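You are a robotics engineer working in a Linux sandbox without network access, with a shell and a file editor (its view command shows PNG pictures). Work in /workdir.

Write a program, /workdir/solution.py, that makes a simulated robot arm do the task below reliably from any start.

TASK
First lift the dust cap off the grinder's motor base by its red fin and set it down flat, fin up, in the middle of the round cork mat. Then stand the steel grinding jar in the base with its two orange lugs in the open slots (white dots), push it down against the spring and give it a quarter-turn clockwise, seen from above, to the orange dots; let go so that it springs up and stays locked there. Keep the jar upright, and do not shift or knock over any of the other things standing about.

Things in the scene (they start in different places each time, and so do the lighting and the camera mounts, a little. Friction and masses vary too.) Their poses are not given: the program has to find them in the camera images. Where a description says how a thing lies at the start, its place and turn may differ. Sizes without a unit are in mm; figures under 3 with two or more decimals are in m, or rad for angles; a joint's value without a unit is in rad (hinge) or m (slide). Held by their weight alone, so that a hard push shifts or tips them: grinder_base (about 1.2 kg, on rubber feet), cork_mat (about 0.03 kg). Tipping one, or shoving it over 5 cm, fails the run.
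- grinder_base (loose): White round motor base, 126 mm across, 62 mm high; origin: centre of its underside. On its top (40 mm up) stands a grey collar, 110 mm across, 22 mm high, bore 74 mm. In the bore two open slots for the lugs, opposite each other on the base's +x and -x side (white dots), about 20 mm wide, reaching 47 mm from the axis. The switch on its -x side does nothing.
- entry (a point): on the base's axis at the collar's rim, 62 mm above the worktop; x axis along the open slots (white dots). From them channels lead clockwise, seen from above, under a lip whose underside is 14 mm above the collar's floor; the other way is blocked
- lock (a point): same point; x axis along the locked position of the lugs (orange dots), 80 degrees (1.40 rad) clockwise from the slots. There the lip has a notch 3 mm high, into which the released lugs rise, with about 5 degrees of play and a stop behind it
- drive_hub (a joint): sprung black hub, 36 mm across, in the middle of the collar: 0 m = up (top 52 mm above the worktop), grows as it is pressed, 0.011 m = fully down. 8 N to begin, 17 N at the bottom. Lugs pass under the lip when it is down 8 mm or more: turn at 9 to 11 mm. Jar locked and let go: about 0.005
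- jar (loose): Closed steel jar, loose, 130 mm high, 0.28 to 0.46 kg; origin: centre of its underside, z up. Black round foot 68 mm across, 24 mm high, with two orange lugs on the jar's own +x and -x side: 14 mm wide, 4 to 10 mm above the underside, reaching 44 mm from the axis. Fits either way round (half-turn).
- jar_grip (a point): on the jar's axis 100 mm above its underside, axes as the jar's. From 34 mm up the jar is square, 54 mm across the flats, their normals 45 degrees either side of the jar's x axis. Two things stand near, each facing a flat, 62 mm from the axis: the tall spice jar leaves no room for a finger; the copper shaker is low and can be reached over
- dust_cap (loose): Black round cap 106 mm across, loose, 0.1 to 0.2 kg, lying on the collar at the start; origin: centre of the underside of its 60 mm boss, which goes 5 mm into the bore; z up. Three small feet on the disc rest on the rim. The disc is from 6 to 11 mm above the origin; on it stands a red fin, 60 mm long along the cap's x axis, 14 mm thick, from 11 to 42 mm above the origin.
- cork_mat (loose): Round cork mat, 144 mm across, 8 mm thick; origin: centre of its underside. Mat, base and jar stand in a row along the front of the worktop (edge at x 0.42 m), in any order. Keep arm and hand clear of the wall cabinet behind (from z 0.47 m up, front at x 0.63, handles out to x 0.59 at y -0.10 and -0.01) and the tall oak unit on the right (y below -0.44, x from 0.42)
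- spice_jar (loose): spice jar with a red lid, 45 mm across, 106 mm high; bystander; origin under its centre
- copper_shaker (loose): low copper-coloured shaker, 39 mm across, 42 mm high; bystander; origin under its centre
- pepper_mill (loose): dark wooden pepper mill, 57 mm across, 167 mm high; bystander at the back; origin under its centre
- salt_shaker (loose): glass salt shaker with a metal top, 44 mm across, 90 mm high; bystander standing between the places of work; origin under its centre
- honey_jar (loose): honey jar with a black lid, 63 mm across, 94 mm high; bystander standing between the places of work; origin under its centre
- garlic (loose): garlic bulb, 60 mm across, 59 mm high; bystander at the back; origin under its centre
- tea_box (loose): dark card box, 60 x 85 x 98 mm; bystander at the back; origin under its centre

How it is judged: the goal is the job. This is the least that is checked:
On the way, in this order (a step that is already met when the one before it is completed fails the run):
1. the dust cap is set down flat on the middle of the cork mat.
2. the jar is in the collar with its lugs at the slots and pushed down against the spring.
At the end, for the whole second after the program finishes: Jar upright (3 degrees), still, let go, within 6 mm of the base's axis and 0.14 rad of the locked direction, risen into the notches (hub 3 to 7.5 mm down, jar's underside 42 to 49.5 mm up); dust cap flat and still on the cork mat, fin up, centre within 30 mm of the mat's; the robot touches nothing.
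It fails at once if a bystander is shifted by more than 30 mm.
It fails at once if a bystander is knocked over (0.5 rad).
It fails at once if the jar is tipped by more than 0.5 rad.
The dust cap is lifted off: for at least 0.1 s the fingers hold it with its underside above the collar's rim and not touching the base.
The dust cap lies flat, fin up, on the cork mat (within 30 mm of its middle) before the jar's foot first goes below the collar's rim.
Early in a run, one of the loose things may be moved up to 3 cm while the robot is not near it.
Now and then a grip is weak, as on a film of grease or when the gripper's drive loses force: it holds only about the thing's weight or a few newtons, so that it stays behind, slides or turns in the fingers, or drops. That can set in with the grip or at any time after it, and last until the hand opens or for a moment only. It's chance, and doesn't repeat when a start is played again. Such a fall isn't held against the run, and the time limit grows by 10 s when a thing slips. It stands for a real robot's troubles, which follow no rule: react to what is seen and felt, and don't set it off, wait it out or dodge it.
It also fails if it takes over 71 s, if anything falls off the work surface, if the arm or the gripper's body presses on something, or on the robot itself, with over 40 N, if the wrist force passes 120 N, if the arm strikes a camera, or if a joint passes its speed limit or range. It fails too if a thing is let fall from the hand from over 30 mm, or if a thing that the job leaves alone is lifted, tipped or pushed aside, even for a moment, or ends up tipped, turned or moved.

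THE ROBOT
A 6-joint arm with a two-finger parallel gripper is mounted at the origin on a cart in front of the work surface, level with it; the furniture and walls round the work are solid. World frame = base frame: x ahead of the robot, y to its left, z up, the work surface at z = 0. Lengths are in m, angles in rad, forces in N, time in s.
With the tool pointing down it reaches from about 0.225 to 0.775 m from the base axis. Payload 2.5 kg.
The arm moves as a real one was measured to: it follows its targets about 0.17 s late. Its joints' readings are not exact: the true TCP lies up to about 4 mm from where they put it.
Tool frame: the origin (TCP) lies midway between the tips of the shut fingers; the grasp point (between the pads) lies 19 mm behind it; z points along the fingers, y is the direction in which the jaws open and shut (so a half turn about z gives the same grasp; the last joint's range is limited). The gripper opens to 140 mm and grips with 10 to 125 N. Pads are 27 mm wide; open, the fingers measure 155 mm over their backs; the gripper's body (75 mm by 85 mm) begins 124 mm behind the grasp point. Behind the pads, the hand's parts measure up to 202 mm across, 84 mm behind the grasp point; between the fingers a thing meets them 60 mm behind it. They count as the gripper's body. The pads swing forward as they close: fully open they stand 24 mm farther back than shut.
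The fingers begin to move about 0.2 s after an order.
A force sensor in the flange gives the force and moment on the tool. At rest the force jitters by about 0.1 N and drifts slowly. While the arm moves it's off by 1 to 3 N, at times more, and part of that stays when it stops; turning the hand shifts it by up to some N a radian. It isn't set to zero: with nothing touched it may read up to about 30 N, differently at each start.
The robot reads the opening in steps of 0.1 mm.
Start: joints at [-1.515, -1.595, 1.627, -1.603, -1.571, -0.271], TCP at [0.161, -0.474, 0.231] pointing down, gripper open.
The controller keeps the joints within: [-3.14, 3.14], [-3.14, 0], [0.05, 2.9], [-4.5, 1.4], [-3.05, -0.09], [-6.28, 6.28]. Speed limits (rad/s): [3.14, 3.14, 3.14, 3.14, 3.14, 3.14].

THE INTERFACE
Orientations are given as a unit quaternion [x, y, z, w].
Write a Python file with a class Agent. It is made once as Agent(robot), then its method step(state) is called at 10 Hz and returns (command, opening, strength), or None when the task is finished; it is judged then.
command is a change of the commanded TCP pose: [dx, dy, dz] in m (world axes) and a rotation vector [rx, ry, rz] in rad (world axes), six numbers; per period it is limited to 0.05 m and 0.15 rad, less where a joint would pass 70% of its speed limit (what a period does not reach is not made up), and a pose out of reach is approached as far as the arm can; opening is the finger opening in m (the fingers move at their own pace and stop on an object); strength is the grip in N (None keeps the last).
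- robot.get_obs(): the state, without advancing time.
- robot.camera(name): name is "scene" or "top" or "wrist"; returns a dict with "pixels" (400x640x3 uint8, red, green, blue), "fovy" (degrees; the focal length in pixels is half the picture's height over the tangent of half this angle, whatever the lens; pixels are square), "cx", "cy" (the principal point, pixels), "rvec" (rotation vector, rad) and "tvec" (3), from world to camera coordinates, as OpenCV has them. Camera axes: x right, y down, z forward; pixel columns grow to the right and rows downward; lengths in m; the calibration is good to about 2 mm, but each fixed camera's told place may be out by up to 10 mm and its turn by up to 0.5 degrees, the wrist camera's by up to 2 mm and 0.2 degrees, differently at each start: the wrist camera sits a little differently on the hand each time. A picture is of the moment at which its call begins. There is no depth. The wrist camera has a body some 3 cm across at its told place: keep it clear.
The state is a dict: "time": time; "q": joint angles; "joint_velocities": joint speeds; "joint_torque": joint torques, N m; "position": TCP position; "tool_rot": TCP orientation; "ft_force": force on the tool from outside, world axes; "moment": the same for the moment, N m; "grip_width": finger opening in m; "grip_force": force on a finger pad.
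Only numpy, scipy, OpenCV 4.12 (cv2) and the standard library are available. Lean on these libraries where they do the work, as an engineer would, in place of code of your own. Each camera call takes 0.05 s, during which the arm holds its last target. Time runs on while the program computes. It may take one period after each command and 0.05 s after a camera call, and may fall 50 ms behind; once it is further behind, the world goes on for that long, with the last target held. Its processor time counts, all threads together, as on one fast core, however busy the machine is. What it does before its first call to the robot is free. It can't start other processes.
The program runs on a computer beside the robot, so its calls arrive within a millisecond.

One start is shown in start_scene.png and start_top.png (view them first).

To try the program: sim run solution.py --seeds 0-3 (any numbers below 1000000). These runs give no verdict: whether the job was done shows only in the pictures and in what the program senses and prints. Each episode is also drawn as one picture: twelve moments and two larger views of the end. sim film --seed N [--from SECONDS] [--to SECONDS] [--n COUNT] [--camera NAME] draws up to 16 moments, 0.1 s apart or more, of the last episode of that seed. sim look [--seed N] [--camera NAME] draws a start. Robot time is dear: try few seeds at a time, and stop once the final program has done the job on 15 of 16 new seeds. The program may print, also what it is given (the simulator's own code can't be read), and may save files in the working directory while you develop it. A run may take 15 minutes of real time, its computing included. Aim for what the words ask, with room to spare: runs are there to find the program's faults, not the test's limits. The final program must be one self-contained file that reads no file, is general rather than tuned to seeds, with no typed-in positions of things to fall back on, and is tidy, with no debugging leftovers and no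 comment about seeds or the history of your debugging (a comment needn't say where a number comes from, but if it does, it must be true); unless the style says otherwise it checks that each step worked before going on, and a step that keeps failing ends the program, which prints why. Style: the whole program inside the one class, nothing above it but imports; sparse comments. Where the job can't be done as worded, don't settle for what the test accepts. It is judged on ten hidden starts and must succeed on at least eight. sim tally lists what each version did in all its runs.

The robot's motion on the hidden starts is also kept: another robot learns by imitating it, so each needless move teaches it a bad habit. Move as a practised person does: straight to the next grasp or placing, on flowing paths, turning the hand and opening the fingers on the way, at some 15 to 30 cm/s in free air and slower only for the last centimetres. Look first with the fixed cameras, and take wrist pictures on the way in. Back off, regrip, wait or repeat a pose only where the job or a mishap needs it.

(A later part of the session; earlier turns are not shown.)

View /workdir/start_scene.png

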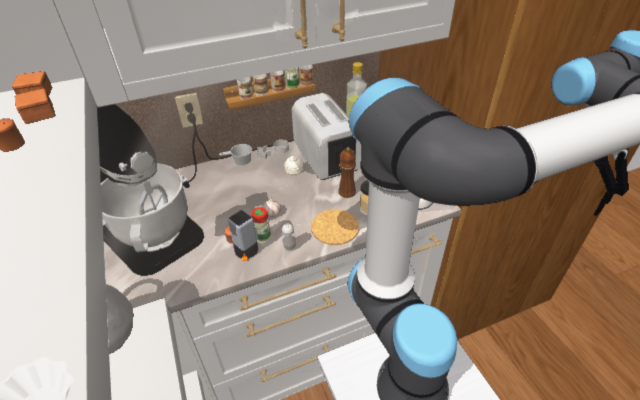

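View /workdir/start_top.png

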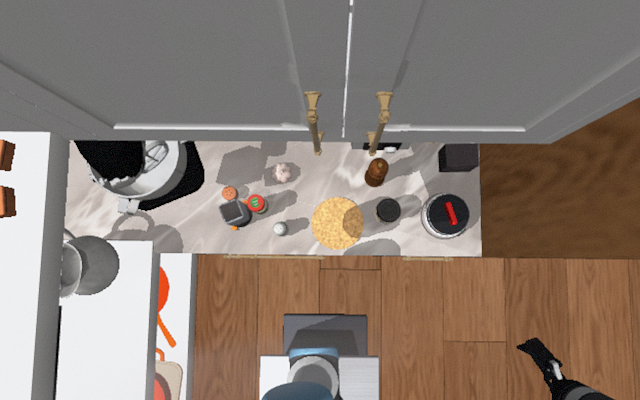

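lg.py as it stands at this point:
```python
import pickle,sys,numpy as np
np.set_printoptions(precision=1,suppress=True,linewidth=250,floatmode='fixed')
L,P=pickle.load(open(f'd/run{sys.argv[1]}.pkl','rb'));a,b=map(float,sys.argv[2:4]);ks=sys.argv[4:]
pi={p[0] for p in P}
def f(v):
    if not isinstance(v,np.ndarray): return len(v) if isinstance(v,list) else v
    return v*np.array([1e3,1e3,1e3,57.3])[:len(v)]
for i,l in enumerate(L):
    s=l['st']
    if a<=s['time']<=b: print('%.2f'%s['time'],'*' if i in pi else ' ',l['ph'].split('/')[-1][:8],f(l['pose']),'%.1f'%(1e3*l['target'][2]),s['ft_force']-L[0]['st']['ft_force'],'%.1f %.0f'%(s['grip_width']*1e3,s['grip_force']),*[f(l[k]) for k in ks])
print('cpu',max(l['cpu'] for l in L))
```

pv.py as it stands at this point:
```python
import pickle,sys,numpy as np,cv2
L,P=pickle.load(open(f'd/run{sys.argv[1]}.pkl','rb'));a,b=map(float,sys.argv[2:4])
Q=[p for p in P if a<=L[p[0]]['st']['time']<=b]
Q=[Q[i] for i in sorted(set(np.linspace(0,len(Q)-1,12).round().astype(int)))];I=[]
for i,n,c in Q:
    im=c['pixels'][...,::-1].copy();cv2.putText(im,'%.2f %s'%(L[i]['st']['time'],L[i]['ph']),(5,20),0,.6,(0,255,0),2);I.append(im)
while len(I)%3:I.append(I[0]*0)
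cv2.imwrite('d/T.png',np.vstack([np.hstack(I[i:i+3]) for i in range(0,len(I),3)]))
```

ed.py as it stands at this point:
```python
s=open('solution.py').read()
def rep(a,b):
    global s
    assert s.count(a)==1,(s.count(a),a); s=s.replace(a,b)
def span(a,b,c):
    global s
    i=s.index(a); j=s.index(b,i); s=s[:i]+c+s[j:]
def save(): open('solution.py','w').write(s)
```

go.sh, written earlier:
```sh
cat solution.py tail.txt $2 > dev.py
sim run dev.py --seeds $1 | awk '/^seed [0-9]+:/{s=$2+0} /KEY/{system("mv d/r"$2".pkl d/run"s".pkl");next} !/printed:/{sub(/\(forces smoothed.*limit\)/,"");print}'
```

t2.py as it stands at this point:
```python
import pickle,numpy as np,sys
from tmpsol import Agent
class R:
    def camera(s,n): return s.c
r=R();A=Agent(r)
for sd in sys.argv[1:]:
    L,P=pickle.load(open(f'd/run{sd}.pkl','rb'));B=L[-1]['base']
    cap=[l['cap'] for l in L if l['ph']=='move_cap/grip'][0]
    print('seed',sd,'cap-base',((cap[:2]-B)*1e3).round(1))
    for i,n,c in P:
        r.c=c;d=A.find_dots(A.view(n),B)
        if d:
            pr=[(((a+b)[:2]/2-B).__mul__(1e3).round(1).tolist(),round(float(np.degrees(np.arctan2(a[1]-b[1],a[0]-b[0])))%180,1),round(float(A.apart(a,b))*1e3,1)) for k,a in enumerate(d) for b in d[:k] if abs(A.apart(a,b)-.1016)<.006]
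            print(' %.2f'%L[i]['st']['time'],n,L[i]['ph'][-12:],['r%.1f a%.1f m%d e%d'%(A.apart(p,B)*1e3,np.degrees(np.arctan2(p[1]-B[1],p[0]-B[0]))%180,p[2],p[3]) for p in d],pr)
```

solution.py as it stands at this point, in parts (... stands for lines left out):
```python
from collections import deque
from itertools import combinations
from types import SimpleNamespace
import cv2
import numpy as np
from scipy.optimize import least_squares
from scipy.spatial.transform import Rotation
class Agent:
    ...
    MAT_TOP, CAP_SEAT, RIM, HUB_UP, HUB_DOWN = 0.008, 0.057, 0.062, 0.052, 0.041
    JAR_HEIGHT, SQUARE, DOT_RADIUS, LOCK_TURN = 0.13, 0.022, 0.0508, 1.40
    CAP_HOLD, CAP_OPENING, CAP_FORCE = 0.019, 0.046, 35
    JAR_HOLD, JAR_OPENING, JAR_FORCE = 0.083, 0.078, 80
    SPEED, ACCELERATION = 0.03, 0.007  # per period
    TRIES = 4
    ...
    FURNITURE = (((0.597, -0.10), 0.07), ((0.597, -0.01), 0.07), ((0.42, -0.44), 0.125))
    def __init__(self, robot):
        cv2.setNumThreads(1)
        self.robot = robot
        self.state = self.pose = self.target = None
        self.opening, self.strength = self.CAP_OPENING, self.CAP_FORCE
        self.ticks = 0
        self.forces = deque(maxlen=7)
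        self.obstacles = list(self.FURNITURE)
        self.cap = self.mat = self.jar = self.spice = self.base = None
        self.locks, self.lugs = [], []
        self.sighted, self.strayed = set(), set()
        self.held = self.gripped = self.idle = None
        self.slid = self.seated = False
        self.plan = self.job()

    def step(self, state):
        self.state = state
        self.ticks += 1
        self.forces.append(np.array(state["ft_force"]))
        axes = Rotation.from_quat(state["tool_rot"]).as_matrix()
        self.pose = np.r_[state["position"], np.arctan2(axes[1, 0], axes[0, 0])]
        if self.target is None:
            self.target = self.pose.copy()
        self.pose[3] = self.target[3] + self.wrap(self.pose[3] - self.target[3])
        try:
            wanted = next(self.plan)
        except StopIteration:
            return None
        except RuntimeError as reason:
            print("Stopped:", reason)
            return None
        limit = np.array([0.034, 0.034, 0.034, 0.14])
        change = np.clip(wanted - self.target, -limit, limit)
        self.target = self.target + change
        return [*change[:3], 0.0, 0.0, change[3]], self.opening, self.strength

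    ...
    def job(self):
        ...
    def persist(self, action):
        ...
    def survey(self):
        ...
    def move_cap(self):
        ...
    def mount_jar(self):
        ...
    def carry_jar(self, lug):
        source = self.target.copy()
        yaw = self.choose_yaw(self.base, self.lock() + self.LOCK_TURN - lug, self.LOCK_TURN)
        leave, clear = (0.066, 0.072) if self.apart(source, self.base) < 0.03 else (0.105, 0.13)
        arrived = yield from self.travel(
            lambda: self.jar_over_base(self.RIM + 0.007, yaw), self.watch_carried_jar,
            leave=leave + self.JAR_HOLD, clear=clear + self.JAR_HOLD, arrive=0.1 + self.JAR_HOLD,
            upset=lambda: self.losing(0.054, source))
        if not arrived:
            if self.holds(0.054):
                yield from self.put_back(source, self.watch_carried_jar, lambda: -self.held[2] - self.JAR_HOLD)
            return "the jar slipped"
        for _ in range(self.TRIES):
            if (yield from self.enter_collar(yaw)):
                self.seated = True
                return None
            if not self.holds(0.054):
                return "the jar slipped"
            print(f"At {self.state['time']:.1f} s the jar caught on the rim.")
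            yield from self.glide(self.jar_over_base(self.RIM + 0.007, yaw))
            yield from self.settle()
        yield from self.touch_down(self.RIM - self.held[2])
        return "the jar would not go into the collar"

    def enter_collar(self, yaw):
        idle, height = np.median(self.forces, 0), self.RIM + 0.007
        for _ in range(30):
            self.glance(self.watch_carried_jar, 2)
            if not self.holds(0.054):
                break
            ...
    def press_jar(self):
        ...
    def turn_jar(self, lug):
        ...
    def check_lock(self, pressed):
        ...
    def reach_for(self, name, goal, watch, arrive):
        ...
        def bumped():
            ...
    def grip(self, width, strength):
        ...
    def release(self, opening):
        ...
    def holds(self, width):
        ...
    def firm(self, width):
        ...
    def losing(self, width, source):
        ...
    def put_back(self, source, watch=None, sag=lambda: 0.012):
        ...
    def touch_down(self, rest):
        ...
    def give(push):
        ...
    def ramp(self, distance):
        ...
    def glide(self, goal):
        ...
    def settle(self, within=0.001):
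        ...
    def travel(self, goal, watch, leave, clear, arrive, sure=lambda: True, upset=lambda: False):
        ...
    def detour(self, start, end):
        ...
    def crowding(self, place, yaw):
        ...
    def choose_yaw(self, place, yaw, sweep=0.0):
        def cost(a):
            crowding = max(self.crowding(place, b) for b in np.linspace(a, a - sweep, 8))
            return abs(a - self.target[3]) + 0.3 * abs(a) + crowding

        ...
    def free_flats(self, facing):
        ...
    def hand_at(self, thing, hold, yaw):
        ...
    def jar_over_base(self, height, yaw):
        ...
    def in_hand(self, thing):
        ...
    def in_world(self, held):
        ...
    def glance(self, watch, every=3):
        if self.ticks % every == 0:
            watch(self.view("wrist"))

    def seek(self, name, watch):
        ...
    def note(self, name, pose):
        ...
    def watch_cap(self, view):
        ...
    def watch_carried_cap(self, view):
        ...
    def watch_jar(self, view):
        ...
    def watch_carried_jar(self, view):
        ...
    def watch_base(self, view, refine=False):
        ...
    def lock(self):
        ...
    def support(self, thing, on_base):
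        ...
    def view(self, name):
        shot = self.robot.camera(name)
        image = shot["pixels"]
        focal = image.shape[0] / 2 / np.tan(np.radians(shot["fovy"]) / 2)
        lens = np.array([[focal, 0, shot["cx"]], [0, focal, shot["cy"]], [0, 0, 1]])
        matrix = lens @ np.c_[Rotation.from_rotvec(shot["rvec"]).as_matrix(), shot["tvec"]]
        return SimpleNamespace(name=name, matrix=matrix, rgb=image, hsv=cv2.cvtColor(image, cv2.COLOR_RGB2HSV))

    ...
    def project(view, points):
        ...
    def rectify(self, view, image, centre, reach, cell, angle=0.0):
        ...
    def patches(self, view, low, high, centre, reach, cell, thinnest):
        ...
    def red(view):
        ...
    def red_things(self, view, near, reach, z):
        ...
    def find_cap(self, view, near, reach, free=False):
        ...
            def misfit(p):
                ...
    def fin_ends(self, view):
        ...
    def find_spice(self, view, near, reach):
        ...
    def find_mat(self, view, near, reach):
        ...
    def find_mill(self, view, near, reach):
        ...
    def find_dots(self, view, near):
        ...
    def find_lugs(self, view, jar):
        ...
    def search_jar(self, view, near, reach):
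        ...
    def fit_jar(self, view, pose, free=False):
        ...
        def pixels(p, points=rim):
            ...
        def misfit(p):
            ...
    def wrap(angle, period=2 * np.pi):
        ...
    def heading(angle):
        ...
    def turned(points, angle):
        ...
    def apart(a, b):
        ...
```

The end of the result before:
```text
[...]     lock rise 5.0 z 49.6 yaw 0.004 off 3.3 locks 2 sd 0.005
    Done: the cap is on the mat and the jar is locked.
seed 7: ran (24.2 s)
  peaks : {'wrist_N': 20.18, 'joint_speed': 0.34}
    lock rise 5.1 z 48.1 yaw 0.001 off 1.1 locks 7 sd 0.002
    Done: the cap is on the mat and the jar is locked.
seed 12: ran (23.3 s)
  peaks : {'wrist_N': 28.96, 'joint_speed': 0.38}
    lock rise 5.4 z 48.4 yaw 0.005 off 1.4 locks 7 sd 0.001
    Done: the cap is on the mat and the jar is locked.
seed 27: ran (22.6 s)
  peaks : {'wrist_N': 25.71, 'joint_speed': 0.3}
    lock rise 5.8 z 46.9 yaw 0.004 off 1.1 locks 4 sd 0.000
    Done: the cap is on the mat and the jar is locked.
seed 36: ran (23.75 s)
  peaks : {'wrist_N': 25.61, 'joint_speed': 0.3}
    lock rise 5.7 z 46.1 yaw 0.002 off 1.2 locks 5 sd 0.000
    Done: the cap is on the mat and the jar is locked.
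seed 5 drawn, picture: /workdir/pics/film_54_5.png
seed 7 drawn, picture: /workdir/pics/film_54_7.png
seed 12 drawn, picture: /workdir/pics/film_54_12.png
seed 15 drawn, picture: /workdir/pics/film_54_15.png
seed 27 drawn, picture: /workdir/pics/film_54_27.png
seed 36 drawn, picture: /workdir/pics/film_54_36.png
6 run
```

```bash
cd /workdir; sed -i 's|^            k=int(abs|            s.L.pop(); s.robot.camera("top"); s.robot.camera("wrist"); s.L.append(s.L[-1])\n            k=int(abs|' tail.txt
cat > au.py <<'E'
import pickle,sys,numpy as np,cv2
np.set_printoptions(precision=1,suppress=True,linewidth=250)
I=[]
for sd in sys.argv[1:]:
    L,P=pickle.load(open(f'd/run{sd}.pkl','rb'))
    F=np.array([l['st']['ft_force'] for l in L]);F-=F[0];ph=[l['ph'] for l in L]
    M=np.array([l['st']['moment'] for l in L]);M-=M[0]
    T=np.array([l['st']['joint_torque'] for l in L]);X=np.array([l['pose'] for l in L]);t=np.array([l['st']['time'] for l in L])
    m=lambda k:np.array([p.endswith(k) for p in ph])
    mx=lambda a:round(float(np.max(a)),2) if len(a) else None
    e=np.flatnonzero(m('enter_collar'));F0=F[e[0]-3:e[0]+1].mean(0) if len(e) else 0*F[0];M0=M[e[0]] if len(e) else M[0]
    lat=np.linalg.norm((F-F0)[:,:2],axis=1)
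    g=[(l['st']['time'],l['st']['grip_force']) for l in L if 1<l['st']['grip_force']<(28 if l['st']['grip_width']<.03 else 64) and not l['ph'].endswith('release')]
    v=np.linalg.norm(np.diff(X[:-1,:3],axis=0),axis=1)/np.diff(t[:-1])
    gi=[i for i,p in enumerate(ph) if p.endswith('grip')];gj=[i for i in gi if 'jar' in ph[i]] or [0]
    print(sd,'travel Fxy',mx(np.linalg.norm(F[m('travel'),:2],axis=1)),'tq0',mx(abs(T[m('travel'),0])),'tq4',mx(abs(T[m('travel'),4])),'| lat enter',mx(lat[m('enter_collar')]),'press',mx(lat[m('press_jar')]),'turn',mx(lat[m('turn_jar')][2:]),'Mz',mx(abs(M-M0)[m('turn_jar'),2]),'Fz',(F-F0)[m('turn_jar'),2][3:].mean().round(1),'vmax',mx(v),'weak',np.array(g[:1]+g[-1:]).ravel(),'moved',*[(L[i][k][:2]-L[0][k][:2])*1e3 for k,i in(('cap',gi[0]),('mat',-1),('jar',gj[0]),('spice',gj[0]))],'cpu',mx([l['cpu'] for l in L]))
    tp=[p[2]['pixels'] for p in P if p[1]=='top'];a,b=(x[135:275,160:500] for x in(tp[0],tp[-1]))
    ga,gb=(cv2.cvtColor(x,cv2.COLOR_RGB2GRAY) for x in(a,b))
    row=np.hstack([cv2.resize(np.dstack([ga,gb,gb]),None,fx=1.8,fy=1.8),cv2.resize(P[-1][2]['pixels'][70:322,170:510],(340,252))])
    cv2.putText(row,sd,(5,25),0,.9,(255,255,0),2);I.append(row)
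if len(I)%2:I.append(I[0]*0)
cv2.imwrite('d/T.png',np.vstack([np.hstack(I[i:i+2]) for i in range(0,len(I),2)])[...,::-1])
E
python3 au.py 5 15 7 12 27 36 0 6 20 33; bash go.sh 100-105; python3 au.py 100 101 102 103 104 105
```

View /workdir/d/T.png

```text
5 travel Fxy 3.18 tq0 4.88 tq4 0.23 | lat enter 0.89 press 5.65 turn 2.96 Mz 0.18 Fz 15.4 vmax 0.28 weak [] moved [-2.6  2. ] [-22.  14.] [0.7 3.3] [1.6 1.5] cpu 0.03
15 travel Fxy 3.47 tq0 5.07 tq4 0.3 | lat enter 1.21 press 6.65 turn 3.77 Mz 0.08 Fz 15.2 vmax 0.3 weak [12.3  1.7 12.3  1.7] moved [0.1 2.7] [20. 16.] [-1.   2.3] [-0.1  0.4] cpu 0.02
7 travel Fxy 3.37 tq0 4.88 tq4 0.25 | lat enter 0.93 press 6.08 turn 3.49 Mz 0.15 Fz 15.6 vmax 0.28 weak [13.4  1.6 13.4  1.6] moved [-2.6  4. ] [-16.  -4.] [-2.9  3.4] [-3.5  4.6] cpu 0.03
12 travel Fxy 2.91 tq0 5.1 tq4 0.38 | lat enter 0.98 press 5.39 turn 2.11 Mz 0.42 Fz 15.8 vmax 0.27 weak [] moved [-1.2 -3.5] [-10.   6.] [-4.  -4.3] [-2.7 -3.5] cpu 0.02
27 travel Fxy 4.73 tq0 5.08 tq4 0.27 | lat enter 1.2 press 4.67 turn 3.65 Mz 0.05 Fz 15.1 vmax 0.28 weak [12.1  1.5 12.1  1.5] moved [-7.6  6.2] [  6. -20.] [-7.7  6.2] [-7.   6.8] cpu 0.02
36 travel Fxy 4.53 tq0 5.12 tq4 0.23 | lat enter 1.01 press 4.99 turn 2.38 Mz 0.11 Fz 15.1 vmax 0.29 weak [] moved [3.4 4.8] [  6. -12.] [5.6 8.5] [6.1 6.2] cpu 0.02
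0 travel Fxy 11.48 tq0 4.6 tq4 0.34 | lat enter 0.84 press 5.94 turn 7.4 Mz 0.04 Fz 15.1 vmax 0.27 weak [] moved [-3.8  4.3] [  4. -14.] [-7.1  2.5] [-6.8  1. ] cpu 0.03
6 travel Fxy 5.54 tq0 5.58 tq4 0.27 | lat enter 1.05 press 6.48 turn 4.15 Mz 0.05 Fz 15.8 vmax 0.28 weak [] moved [-2.5  5.2] [22.  6.] [-2.8  6.2] [-2.2  6.2] cpu 0.03
20 travel Fxy 4.77 tq0 5.31 tq4 0.26 | lat enter 0.96 press 4.15 turn 5.26 Mz 0.08 Fz 15.0 vmax 0.27 weak [] moved [ 3.4 17.7] [  2. -10.] [ 1.1 14.4] [ 1.7 14.2] cpu 0.03
33 travel Fxy 4.18 tq0 4.75 tq4 0.24 | lat enter 1.14 press 4.77 turn 2.96 Mz 0.03 Fz 15.6 vmax 0.3 weak [] moved [0.7 3.7] [ 4. 22.] [-0.7  3.4] [-0.1  2.7] cpu 0.03
seed 100: ran (27.55 s)
  peaks : {'wrist_N': 20.65, 'joint_speed': 0.39}
    At 6.6 s the cap slipped.
    lock rise 5.3 z 48.5 yaw -0.002 off 1.1 locks 1 sd 0.000
    Done: the cap is on the mat and the jar is locked.
seed 101: ran (22.8 s, 0.05 s of it while the program computed)
  peaks : {'wrist_N': 27.02, 'joint_speed': 0.37}
    lock rise 5.7 z 48.2 yaw 0.002 off 1.4 locks 6 sd 0.000
    Done: the cap is on the mat and the jar is locked.
seed 102: ran (22.45 s)
  peaks : {'wrist_N': 24.35, 'joint_speed': 0.4}
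    lock rise 5.2 z 45.9 yaw -0.001 off 1.4 locks 4 sd 0.000
    Done: the cap is on the mat and the jar is locked.
seed 103: ran (23.8 s)
  peaks : {'wrist_N': 20.1, 'joint_speed': 0.3}
    lock rise 5.5 z 47.2 yaw 0.001 off 1.3 locks 4 sd 0.001
    Done: the cap is on the mat and the jar is locked.
seed 104: ran (23.0 s)
  peaks : {'wrist_N': 26.02, 'joint_speed': 0.45}
    lock rise 5.2 z 48.6 yaw 0.004 off 2.1 locks 2 sd 0.000
    Done: the cap is on the mat and the jar is locked.
seed 105: ran (23.7 s)
  peaks : {'wrist_N': 27.48, 'joint_speed': 0.3}
    lock rise 5.6 z 47.9 yaw 0.006 off 1.0 locks 4 sd 0.001
    Done: the cap is on the mat and the jar is locked.
seed 100 drawn, picture: /workdir/pics/film_60_100.png
seed 101 drawn, picture: /workdir/pics/film_60_101.png
seed 102 drawn, picture: /workdir/pics/film_60_102.png
seed 103 drawn, picture: /workdir/pics/film_60_103.png
seed 104 drawn, picture: /workdir/pics/film_60_104.png
seed 105 drawn, picture: /workdir/pics/film_60_105.png
6 run
100 travel Fxy 3.42 tq0 5.41 tq4 0.34 | lat enter 0.78 press 5.79 turn 2.63 Mz 0.07 Fz 15.5 vmax 0.27 weak [ 6.  25.5  6.1  9.1] moved [ 1.6 17.5] [16. 40.] [ 4.5 19.9] [ 5.7 18.1] cpu 0.02
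101 travel Fxy 4.54 tq0 4.91 tq4 0.33 | lat enter 0.86 press 8.13 turn 4.09 Mz 0.5 Fz 15.4 vmax 0.29 weak [] moved [-3.4  6. ] [-26.   8.] [-2.4  7. ] [-1.2  7.1] cpu 0.03
102 travel Fxy 2.8 tq0 5.67 tq4 0.48 | lat enter 1.01 press 5.99 turn 1.46 Mz 0.05 Fz 15.2 vmax 0.28 weak [] moved [-10.7  -2.2] [-32.  -6.] [-11.7  -5. ] [-11.6  -5.8] cpu 0.03
103 travel Fxy 4.96 tq0 5.38 tq4 0.27 | lat enter 1.32 press 4.75 turn 2.85 Mz 0.05 Fz 15.6 vmax 0.27 weak [] moved [ -4.3 -15.1] [-16. -28.] [ -2.  -14.6] [ -0.9 -14.3] cpu 0.02
104 travel Fxy 3.5 tq0 5.2 tq4 0.29 | lat enter 0.79 press 5.4 turn 1.45 Mz 0.11 Fz 15.4 vmax 0.28 weak [] moved [9.2 0.2] [-12. -10.] [6.4 0.6] [ 8.3 -0.2] cpu 0.03
105 travel Fxy 4.85 tq0 5.16 tq4 0.3 | lat enter 1.3 press 6.32 turn 3.33 Mz 0.09 Fz 15.1 vmax 0.29 weak [12.2  4.1 12.2  4.1] moved [-13.  -13.3] [ 0. 10.] [ -5.7 -11.3] [ -7.5 -12.6] cpu 0.02
```

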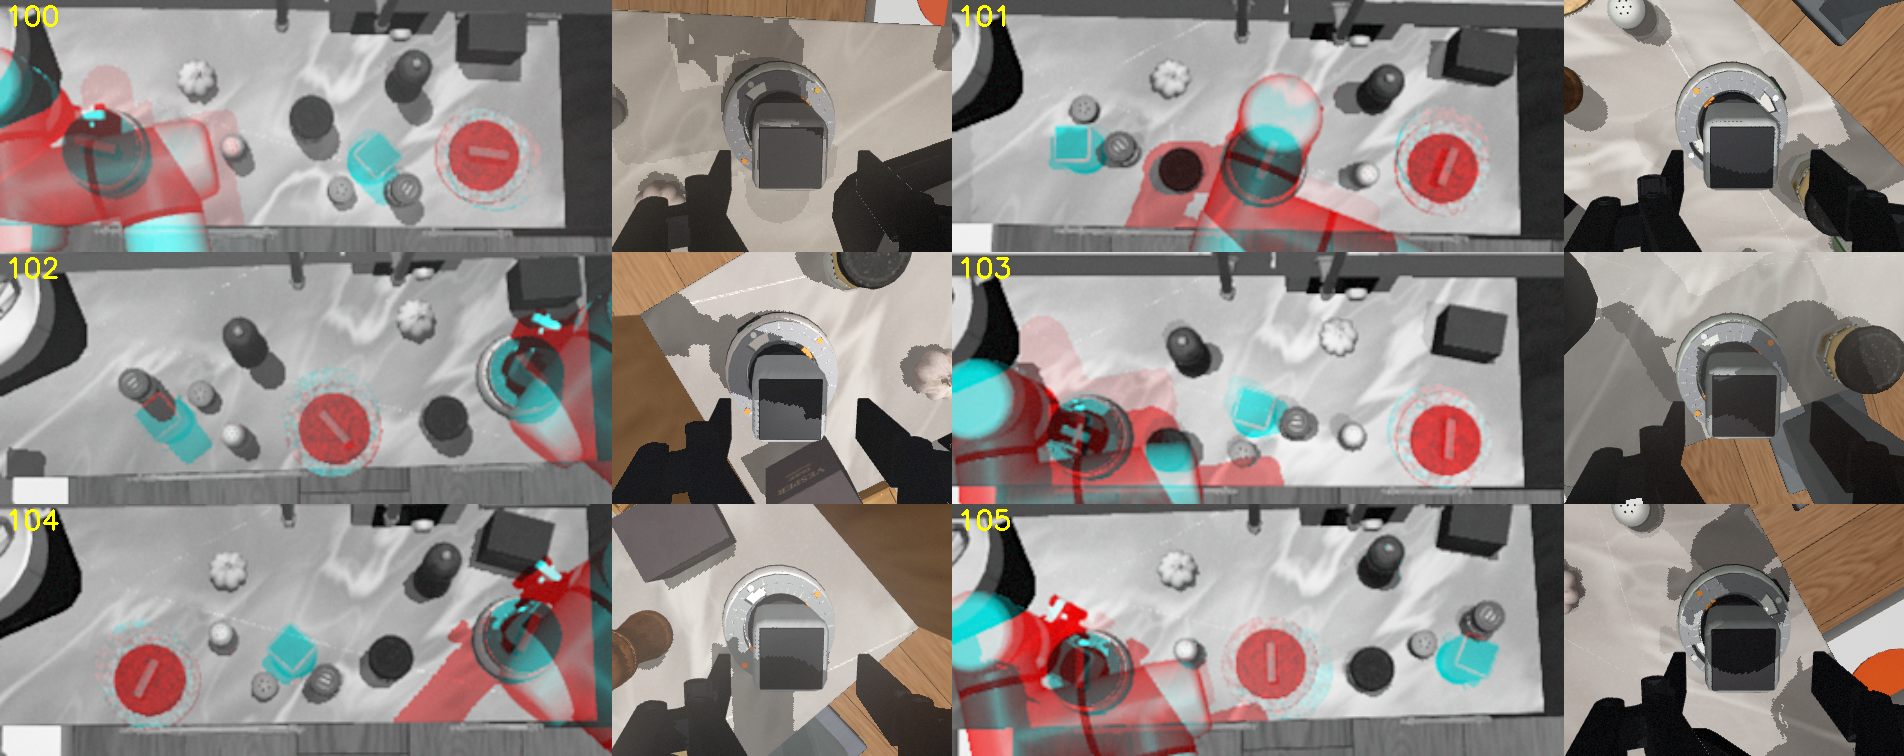

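```bash
cd /workdir; python3 lg.py 100 4.6 10 cap slid; python3 lg.py 0 12.9 14.3 held; python3 lg.py 101 0 8 mat | grep '\*' | awk '{print $1,$(NF-2),$(NF-1)}' | tr '\n' ';'; python3 - <<'E'
import pickle,numpy as np
for sd in(101,12):
    L,P=pickle.load(open(f'd/run{sd}.pkl','rb'))
    print([(l['ph'].split('/')[-1][:2],round(float(l['st']['moment'][2]),2)) for l in L[-45:-8]])
E
python3 pv.py 100 5 9.5
```

View /workdir/d/T.png

```text
4.60   travel [ 529.3  258.6  178.8 -102.9] 133.5 [-1.5  0.2  0.3] 46.0 0 [529.0 257.9  56.8  77.1] False
4.70   travel [ 529.5  258.5  163.1 -102.9] 113.4 [-1.4  0.1  0.4] 46.0 0 [529.0 257.9  56.8  77.1] False
4.80 * travel [ 529.5  258.3  144.3 -102.9] 96.9 [-1.0  1.1  2.1] 46.0 0 [529.1 257.3  56.7  77.1] False
4.95   travel [ 529.2  258.1  119.3 -102.9] 85.1 [-1.8  1.2  1.1] 46.0 0 [529.1 257.3  56.7  77.1] False
5.05   travel [ 529.3  257.9  105.5 -102.9] 78.0 [-1.7  0.2  0.4] 46.0 0 [529.1 257.3  56.7  77.1] False
5.15 * travel [ 529.2  257.6   92.7 -102.9] 75.6 [-0.7  0.4  0.6] 46.0 0 [529.2 257.4  56.5  77.2] False
5.30   settle [ 529.0  257.4   81.0 -102.9] 75.6 [-1.5  0.0  0.1] 46.0 0 [529.2 257.4  56.5  77.2] False
5.40   grip [ 529.1  257.4   77.6 -102.8] 75.6 [-1.8  0.4 -0.3] 46.0 0 [529.2 257.4  56.5  77.2] False
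5.50   grip [ 529.1  257.4   76.2 -102.8] 75.6 [-1.5  0.3  0.6] 46.0 0 [529.2 257.4  56.5  77.2] False
5.60   grip [ 529.1  257.4   75.8 -102.8] 75.6 [-1.5  0.0  0.3] 46.0 0 [529.2 257.4  56.5  77.2] False
5.70   grip [ 529.1  257.4   75.6 -102.8] 75.6 [-1.7  0.3  0.7] 23.7 0 [529.2 257.4  56.5  77.2] False
5.80 * travel [ 529.2  257.4   75.8 -102.8] 78.7 [-2.7 -0.1  2.9] 12.4 37 [529.2 257.4  56.5  77.2] False
6.00   glide [ 529.1  257.4   75.9 -102.8] 78.7 [-2.0  0.6 -1.6] 13.0 25 [529.2 257.4  56.5  77.2] False
6.10   touch_do [ 529.1  257.3   77.2 -102.8] 77.2 [-1.3  0.5  0.1] 13.6 9 [529.2 257.4  56.5  77.2] False
6.20   release [ 529.1  257.4   78.1 -102.8] 77.2 [-1.5  0.6 -0.3] 13.6 9 [ 529.1  257.4   28.2 -102.8] False
6.30   release [ 529.1  257.4   77.8 -102.8] 77.2 [-2.2  0.6  1.3] 13.6 9 [ 529.1  257.4   28.2 -102.8] False
6.40   release [ 529.1  257.4   77.4 -102.8] 77.2 [-2.0  0.8  1.5] 13.6 9 [ 529.1  257.4   28.2 -102.8] False
6.50   release [ 529.1  257.4   77.3 -102.8] 77.2 [-1.5  0.6  0.8] 36.0 0 [ 529.1  257.4   28.2 -102.8] False
6.60   glide [ 529.1  257.4   77.3 -102.8] 77.2 [-1.5  1.2  0.7] 46.0 0 [ 529.1  257.4   28.2 -102.8] False
6.70 * glide [ 529.1  257.4   77.2 -102.8] 76.6 [-1.2  0.6  0.7] 46.0 0 [529.6 257.8  57.0  76.9] False
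6.85   glide [ 529.2  257.4   77.2 -102.8] 76.0 [-1.6  0.4  0.7] 46.0 0 [529.6 257.8  57.0  76.9] False
6.95   grip [ 529.3  257.5   76.9 -102.9] 76.0 [-1.4  0.7  0.7] 46.0 0 [529.6 257.8  57.0  76.9] False
7.05   grip [ 529.4  257.7   76.4 -103.0] 76.0 [-0.9  0.2  0.6] 46.0 0 [529.6 257.8  57.0  76.9] False
7.15   grip [ 529.5  257.8   76.1 -103.1] 76.0 [-1.1  0.1  0.6] 46.0 0 [529.6 257.8  57.0  76.9] False
7.25   grip [ 529.6  257.8   76.0 -103.1] 76.0 [-1.1  0.2  0.4] 23.7 0 [529.6 257.8  57.0  76.9] False
7.35 * travel [ 529.6  257.8   76.2 -103.1] 79.1 [-1.7  0.1  2.6] 12.4 37 [529.6 257.8  57.0  76.9] False
7.50 * travel [ 529.5  257.8   76.3 -103.1] 88.4 [-1.0  0.3 -1.7] 12.4 36 [529.6 257.8  57.0  76.9] False
7.65   travel [ 529.3  257.7   78.8 -103.1] 103.9 [-1.7  0.2 -2.2] 12.4 36 [529.6 257.8  57.0  76.9] False
7.75   travel [ 529.3  257.7   84.9 -103.1] 125.5 [-1.2 -0.3 -2.9] 12.4 36 [529.6 257.8  57.0  76.9] False
7.85 * travel [ 529.4  257.4   96.9 -103.1] 147.2 [-1.3  0.0 -2.7] 12.4 36 [529.6 257.8  57.0  76.9] False
8.00   travel [ 529.7  254.5  120.0 -103.1] 162.7 [-1.2  1.7 -2.6] 12.4 36 [529.6 257.8  57.0  76.9] False
8.10   travel [ 529.5  247.5  136.4 -103.0] 172.0 [-1.8  0.3 -2.2] 12.4 36 [529.6 257.8  57.0  76.9] False
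8.20 * travel [ 529.5  234.1  152.7 -102.8] 175.1 [-0.6  1.0 -1.1] 12.4 36 [529.6 257.8  57.0  76.9] False
8.35   travel [ 529.1  208.2  168.0 -102.6] 175.1 [-1.6  1.3 -0.8] 12.4 36 [529.6 257.8  57.0  76.9] False
8.45   travel [ 528.7  186.3  172.4 -102.4] 175.1 [-0.5  1.1 -1.2] 12.4 36 [529.6 257.8  57.0  76.9] False
8.55 * travel [ 528.3  159.3  174.2 -102.1] 175.1 [-1.4  0.5 -0.9] 12.4 36 [529.6 257.8  57.0  76.9] False
8.70   travel [ 527.4  122.6  174.9 -101.8] 175.1 [-0.2  1.6 -1.6] 12.4 36 [529.6 257.8  57.0  76.9] False
8.80   travel [ 526.9   98.7  175.0 -101.5] 175.1 [-0.8  1.2 -1.6] 12.4 36 [529.6 257.8  57.0  76.9] False
8.90 * travel [ 526.5   71.2  175.0 -101.3] 175.1 [-1.3  1.5 -1.4] 12.4 36 [529.6 257.8  57.0  76.9] False
9.05   travel [ 525.6   34.3  175.0 -100.9] 175.1 [-1.6  1.4 -1.0] 12.4 36 [529.6 257.8  57.0  76.9] False
9.15   travel [ 525.2   10.4  175.0 -100.7] 175.1 [-3.2  1.2 -1.6] 12.4 36 [529.6 257.8  57.0  76.9] False
9.25 * travel [ 524.8  -17.1  175.0 -100.4] 175.1 [-1.1  1.9 -1.1] 12.4 36 [529.6 257.8  57.0  76.9] False
9.40   travel [ 523.9  -54.0  174.9 -100.1] 175.1 [-0.7  1.4 -1.4] 12.4 36 [529.6 257.8  57.0  76.9] False
9.50   travel [523.4 -77.9 175.0 -99.8] 175.1 [-1.7  2.5 -1.3] 12.4 36 [529.6 257.8  57.0  76.9] False
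9.60 * travel [ 523.0 -105.4  175.0  -99.5] 175.1 [-0.0  1.4 -1.8] 12.4 36 [529.6 257.8  57.0  76.9] False
9.75   travel [ 522.4 -142.0  174.9  -99.2] 173.0 [-1.7  1.1 -1.8] 12.4 36 [529.6 257.8  57.0  76.9] False
9.85   travel [ 524.2 -163.6  174.9  -98.9] 166.6 [-1.2  0.5 -1.9] 12.4 36 [529.6 257.8  57.0  76.9] False
9.95 * travel [ 526.6 -188.4  173.5  -98.7] 155.9 [-1.7  1.8  0.2] 12.4 36 [529.6 257.8  57.0  76.9] False
cpu 0.024587059000000022
12.90   travel [ 553.2  214.8   85.1 -206.2] 111.9 [ 1.7 -9.4 -5.1] 52.4 82 [  0.1  -0.2 -83.4  -0.2]
13.00 * travel [ 553.1  214.8   91.8 -206.2] 134.3 [ 2.2 -9.9 -5.4] 52.4 82 [  0.1  -0.2 -83.2  -0.2]
13.15   travel [ 553.4  214.8  108.2 -206.2] 161.8 [ 2.6 -9.8 -6.2] 52.4 82 [  0.1  -0.2 -83.2  -0.2]
13.25   travel [ 553.4  214.8  124.3 -206.2] 184.2 [ 1.4 -9.5 -6.3] 52.4 82 [  0.1  -0.2 -83.2  -0.2]
13.35 * travel [ 553.8  214.9  147.1 -206.2] 200.3 [ 2.9 -9.6 -3.9] 52.4 82 [  0.0  -0.2 -83.3  -0.2]
13.50   travel [ 553.9  214.6  176.6 -206.1] 209.9 [ 1.8 -8.6 -4.2] 52.4 82 [  0.0  -0.2 -83.3  -0.2]
13.60   travel [ 552.0  212.6  190.9 -205.5] 213.1 [ 2.4 -8.7 -4.4] 52.4 82 [  0.0  -0.2 -83.3  -0.2]
13.70 * travel [ 547.5  206.4  202.4 -203.8] 213.1 [ 2.9 -8.5 -3.7] 52.4 82 [  0.1  -0.2 -83.3   0.0]
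13.85   travel [ 537.3  191.7  210.8 -199.9] 213.1 [ 2.5 -7.2 -2.7] 52.4 82 [  0.1  -0.2 -83.3   0.0]
13.95   travel [ 528.1  176.8  212.3 -195.8] 213.1 [ 1.3 -7.3 -3.1] 52.4 82 [  0.1  -0.2 -83.3   0.0]
14.05 * travel [ 516.9  155.7  212.8 -190.2] 213.1 [ 2.4 -6.7 -3.9] 52.4 82 [  0.0  -0.2 -83.4  -0.2]
14.20   travel [ 503.0  125.4  213.1 -182.1] 213.1 [ 3.1 -6.3 -4.3] 52.4 82 [  0.0  -0.2 -83.4  -0.2]
14.30   travel [ 496.0  105.2  213.0 -176.6] 213.1 [ 3.5 -5.9 -3.7] 52.4 82 [  0.0  -0.2 -83.4  -0.2]
cpu 0.027513622000000015
0.00 544.0 -322.0;0.25 544.0 -318.0;0.60 544.0 -318.0;0.95 544.0 -316.0;1.30 544.0 -316.0;1.65 544.0 -316.0;2.00 544.0 -314.0;2.35 542.0 -314.0;2.70 542.0 -312.0;3.05 518.0 -310.0;3.90 518.0 -310.0;4.05 518.0 -310.0;4.40 520.0 -310.0;4.75 518.0 -312.0;5.10 518.0 -312.0;5.45 520.0 -314.0;5.80 518.0 -314.0;6.15 518.0 -314.0;7.70 518.0 -314.0;[('pr', 0.18), ('pr', 0.2), ('pr', 0.17), ('pr', 0.16), ('pr', 0.14), ('pr', 0.14), ('pr', 0.14), ('tu', 0.12), ('tu', 0.18), ('tu', 0.2), ('tu', 0.23), ('tu', 0.23), ('tu', 0.31), ('tu', 0.35), ('tu', 0.41), ('tu', 0.43), ('tu', 0.49), ('tu', 0.53), ('tu', 0.54), ('tu', 0.59), ('tu', 0.62), ('tu', 0.64), ('tu', 0.65), ('tu', 0.65), ('tu', 0.64), ('tu', 0.63), ('tu', 0.63), ('tu', 0.67), ('re', 0.65), ('re', 0.63), ('re', 0.64), ('re', 0.59), ('', 0.59), ('', 0.62), ('', 0.59), ('', 0.6), ('', 0.58)]
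[('pr', -0.06), ('pr', -0.06), ('pr', -0.06), ('pr', -0.07), ('pr', -0.06), ('pr', -0.06), ('pr', -0.07), ('tu', -0.06), ('tu', -0.02), ('tu', -0.03), ('tu', -0.01), ('tu', -0.03), ('tu', -0.01), ('tu', 0.03), ('tu', 0.07), ('tu', 0.09), ('tu', 0.12), ('tu', 0.15), ('tu', 0.18), ('tu', 0.22), ('tu', 0.23), ('tu', 0.26), ('tu', 0.24), ('tu', 0.29), ('tu', 0.3), ('tu', 0.32), ('tu', 0.33), ('tu', 0.34), ('re', 0.34), ('re', 0.34), ('re', 0.34), ('re', 0.34), ('', 0.31), ('', 0.32), ('', 0.31), ('', 0.26), ('', 0.28)]
```

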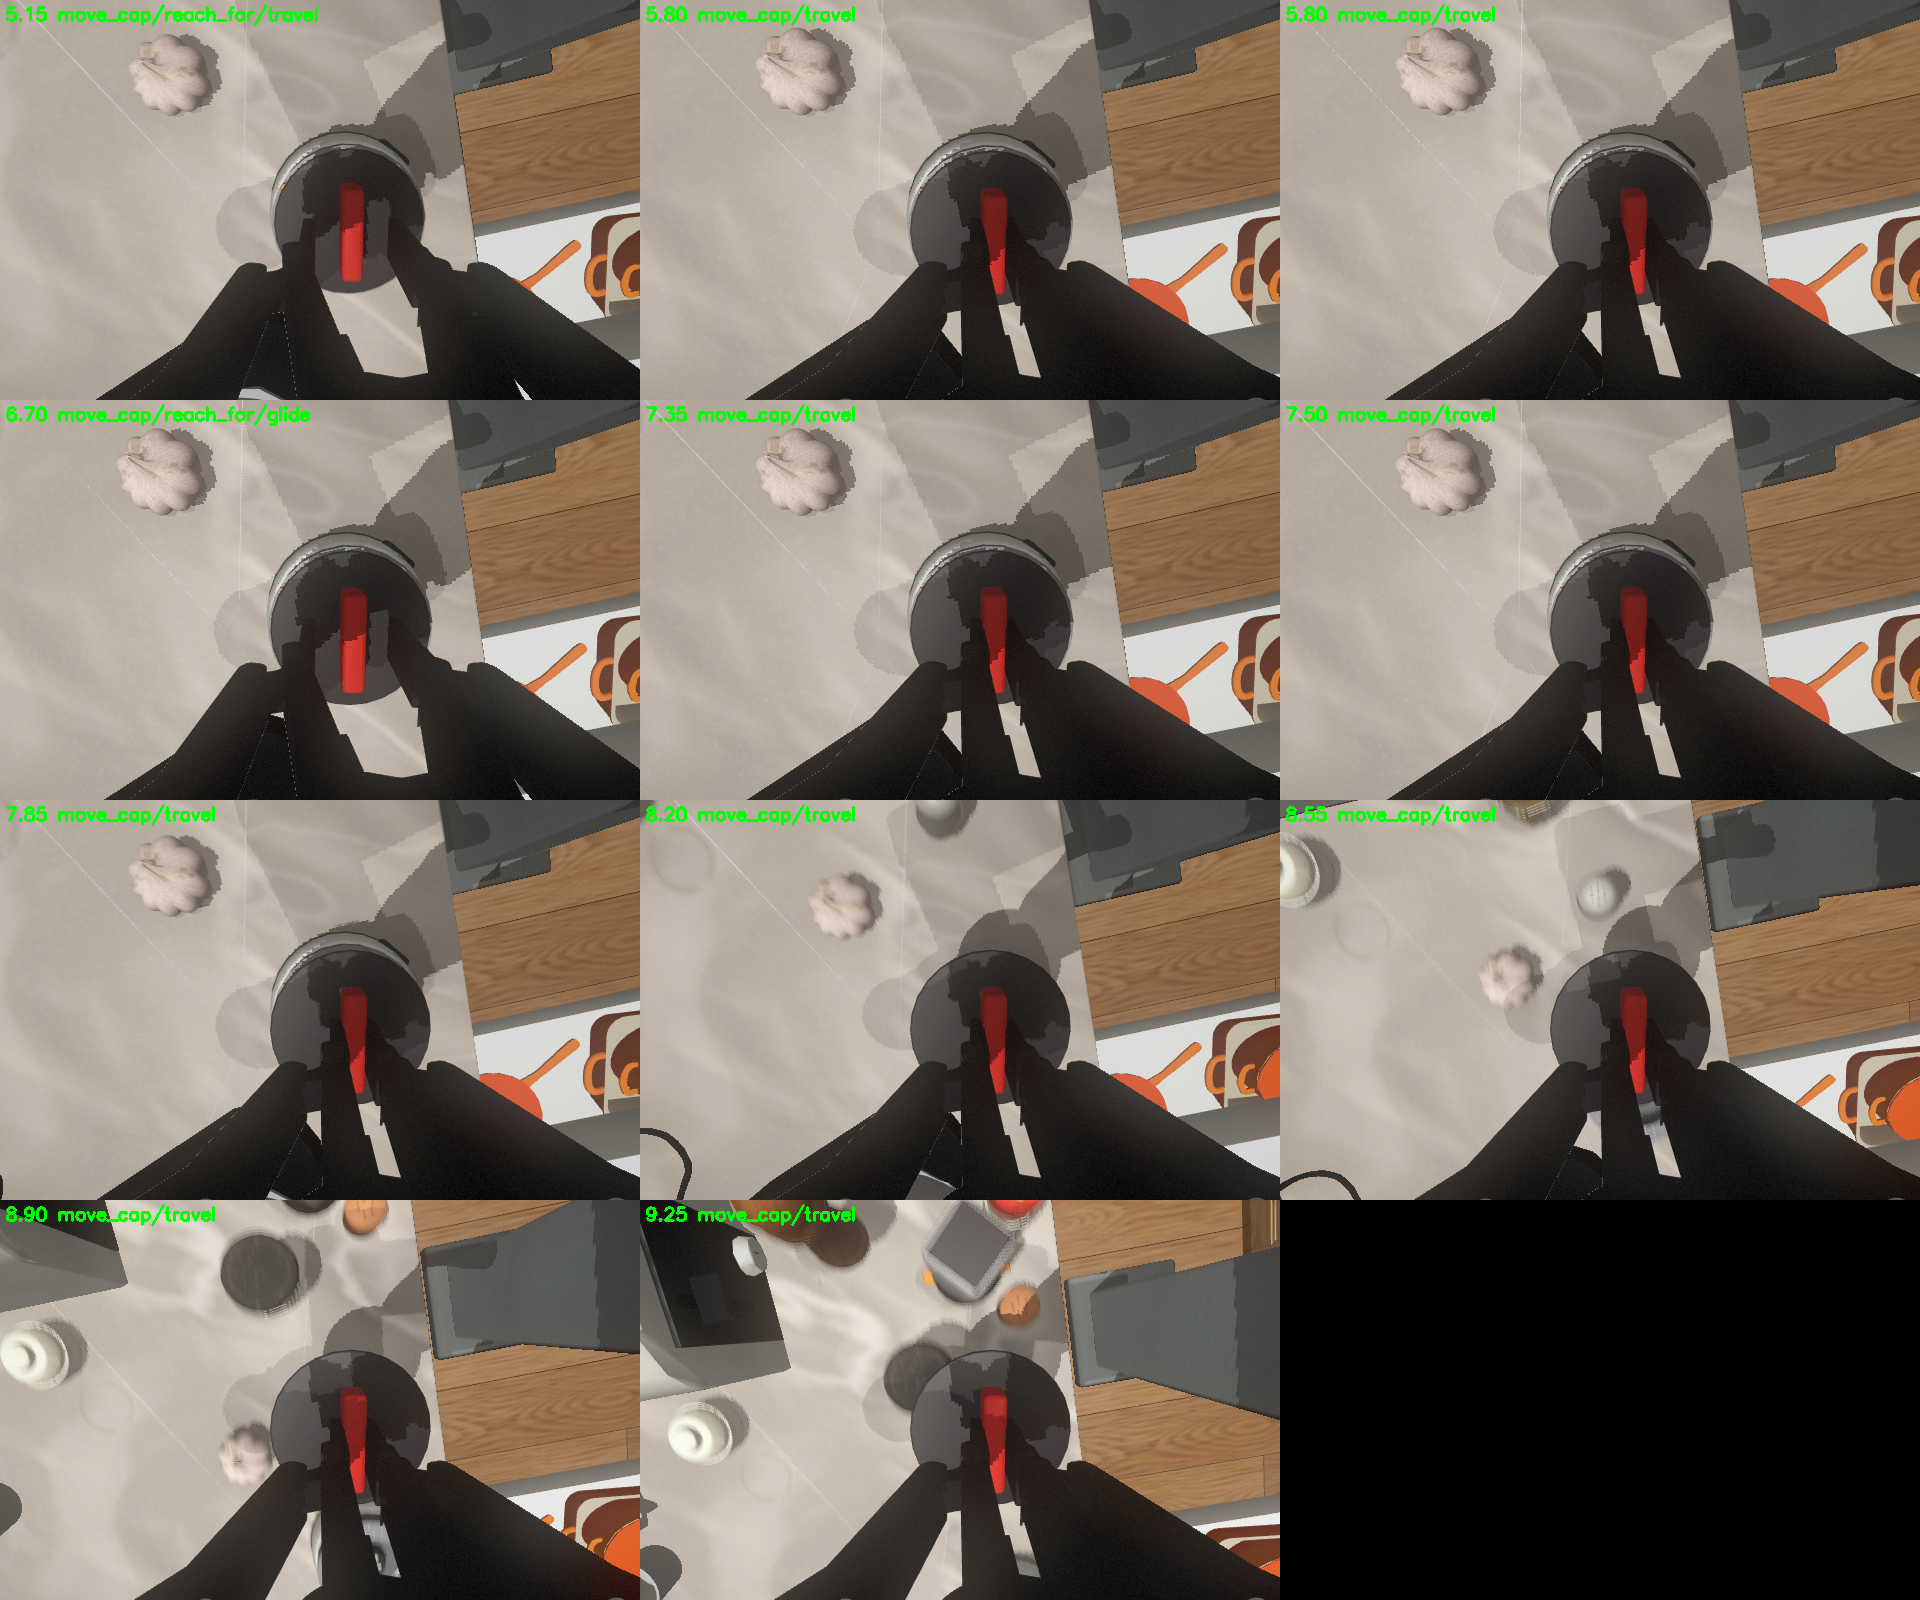

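```bash
cd /workdir; python3 - <<'E'
from ed import *
rep("self.ticks = 0","self.unwatched = 0")
rep("self.ticks += 1","self.unwatched += 1")
rep("if self.ticks % every == 0:","if self.unwatched >= every:")
rep('''        shot = self.robot.camera(name)
''','''        shot, self.unwatched = self.robot.camera(name), 0
''')
rep("0.3 * abs(a) + crowding","0.3 * abs(a - sweep / 2) + crowding + 100 * (abs(a - sweep) > 5.3)")
save()
E
cat > inj.txt <<'E'

_B=Agent
class Agent(_B):
    def step(s,st):
        if not s.L:
            f=st['ft_force']
            s.sd=min(range(40),key=lambda i:np.linalg.norm(_F[i]-f)); s.case=_C[s.sd]; s.on=None; s.over=False; print('case',s.case)
        ph,cond,op,dur,hide=s.case
        if s.L and s.on is None and ph in s.L[-1]['ph'] and s.opening==0 and eval(cond): s.on=st['time']; print('inject',round(s.on,2))
        act=s.on is not None and not s.over
        if act and hide and st['grip_width']>.008: st=dict(st,grip_force=s.strength)
        o=super().step(st)
        if o and act:
            if o[1]>0 or st['time']>s.on+dur+.4: s.over=True
            elif st['time']<s.on+dur: o=(o[0],op,o[2])
        return o
_F=[pickle.load(open('d/start%d.pkl'%i,'rb'))['st']['ft_force'] for i in range(40)]
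_C={1:('carry_jar','s.pose[2]>.1',.0538,9,False),
3:('press_jar','s.pose[2]<.133',.0539,9,True),
4:('turn_jar',"'turn' in s.L[-8]['ph']",.0539,9,True),
8:('move_cap/travel','s.apart(s.pose,s.mat)<.1',.02,.2,False),
9:('carry_jar','s.apart(s.pose,s.base)<.03',.06,.3,False),
10:('carry_jar','s.pose[2]>.085',.05395,9,True),
11:('move_cap/travel','s.pose[2]>.095',.02,.2,False),
13:('carry_jar','s.pose[2]>.2',.05395,.25,True),
14:('move_cap/travel','s.pose[2]>.12',.01395,9,True),
16:('carry_jar','s.pose[2]>.088',.06,.3,False),
}
E
bash go.sh 1,3,4,8,9,10,11 inj.txt
```

```text
seed 1: ran (24.4 s)
  peaks : {'wrist_N': 29.32, 'joint_speed': 0.3}
    case ('carry_jar', 's.pose[2]>.1', 0.0538, 9, False)
    inject 12.4
    At 17.0 s the jar slipped while being pressed.
    lock rise 5.6 z 48.2 yaw 0.006 off 1.0 locks 2 sd 0.000
    Done: the cap is on the mat and the jar is locked.
seed 3: ran (25.2 s)
  peaks : {'wrist_N': 29.36, 'joint_speed': 0.36}
    case ('press_jar', 's.pose[2]<.133', 0.0539, 9, True)
    inject 15.95
    At 17.6 s the jar slipped while being pressed.
    lock rise 5.0 z 48.3 yaw 0.006 off 1.6 locks 4 sd 0.001
    Done: the cap is on the mat and the jar is locked.
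seed 4: ran (26.4 s)
  peaks : {'wrist_N': 24.77, 'joint_speed': 0.48}
    case ('turn_jar', "'turn' in s.L[-8]['ph']", 0.0539, 9, True)
    inject 18.85
    lock rise 1.1 z 46.3 yaw 0.004 off 1.1 locks 5 sd 0.002
    At 20.6 s the jar did not spring up into the notches.
    lock rise 5.8 z 46.2 yaw 0.001 off 1.6 locks 5 sd 0.002
    Done: the cap is on the mat and the jar is locked.
seed 8: ran (32.2 s)
  peaks : {'wrist_N': 22.22, 'joint_speed': 0.3}
    case ('move_cap/travel', 's.apart(s.pose,s.mat)<.1', 0.02, 0.2, False)
    At 5.7 s the cap slipped.
    inject 9.1
    At 10.1 s the cap slipped.
    lock rise 5.5 z 48.3 yaw 0.001 off 2.0 locks 2 sd 0.000
    Done: the cap is on the mat and the jar is locked.
seed 9: ran (24.2 s)
  peaks : {'wrist_N': 28.54, 'joint_speed': 0.48}
    case ('carry_jar', 's.apart(s.pose,s.base)<.03', 0.06, 0.3, False)
    inject 15.3
    At 16.2 s the jar slipped while being pressed.
    lock rise 5.8 z 48.2 yaw -0.003 off 1.0 locks 11 sd 0.003
    Done: the cap is on the mat and the jar is locked.
seed 10: ran (22.15 s)
  peaks : {'wrist_N': 13.98, 'joint_speed': 0.22}
    case ('carry_jar', 's.pose[2]>.085', 0.05395, 9, True)
    inject 12.15
    At 18.3 s the jar slipped while being pressed.
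    Stopped: the jar is not to be found standing upright
seed 11: ran (27.9 s)
  peaks : {'wrist_N': 27.78, 'joint_speed': 0.3}
    case ('move_cap/travel', 's.pose[2]>.095', 0.02, 0.2, False)
    inject 4.25
    At 5.2 s the cap slipped.
    lock rise 5.4 z 47.0 yaw 0.005 off 0.8 locks 3 sd 0.002
    Done: the cap is on the mat and the jar is locked.
seed 1 drawn, picture: /workdir/pics/film_67_1.png
seed 3 drawn, picture: /workdir/pics/film_67_3.png
seed 4 drawn, picture: /workdir/pics/film_67_4.png
seed 8 drawn, picture: /workdir/pics/film_67_8.png
seed 9 drawn, picture: /workdir/pics/film_67_9.png
seed 10 drawn, picture: /workdir/pics/film_67_10.png
seed 11 drawn, picture: /workdir/pics/film_67_11.png
7 run
```

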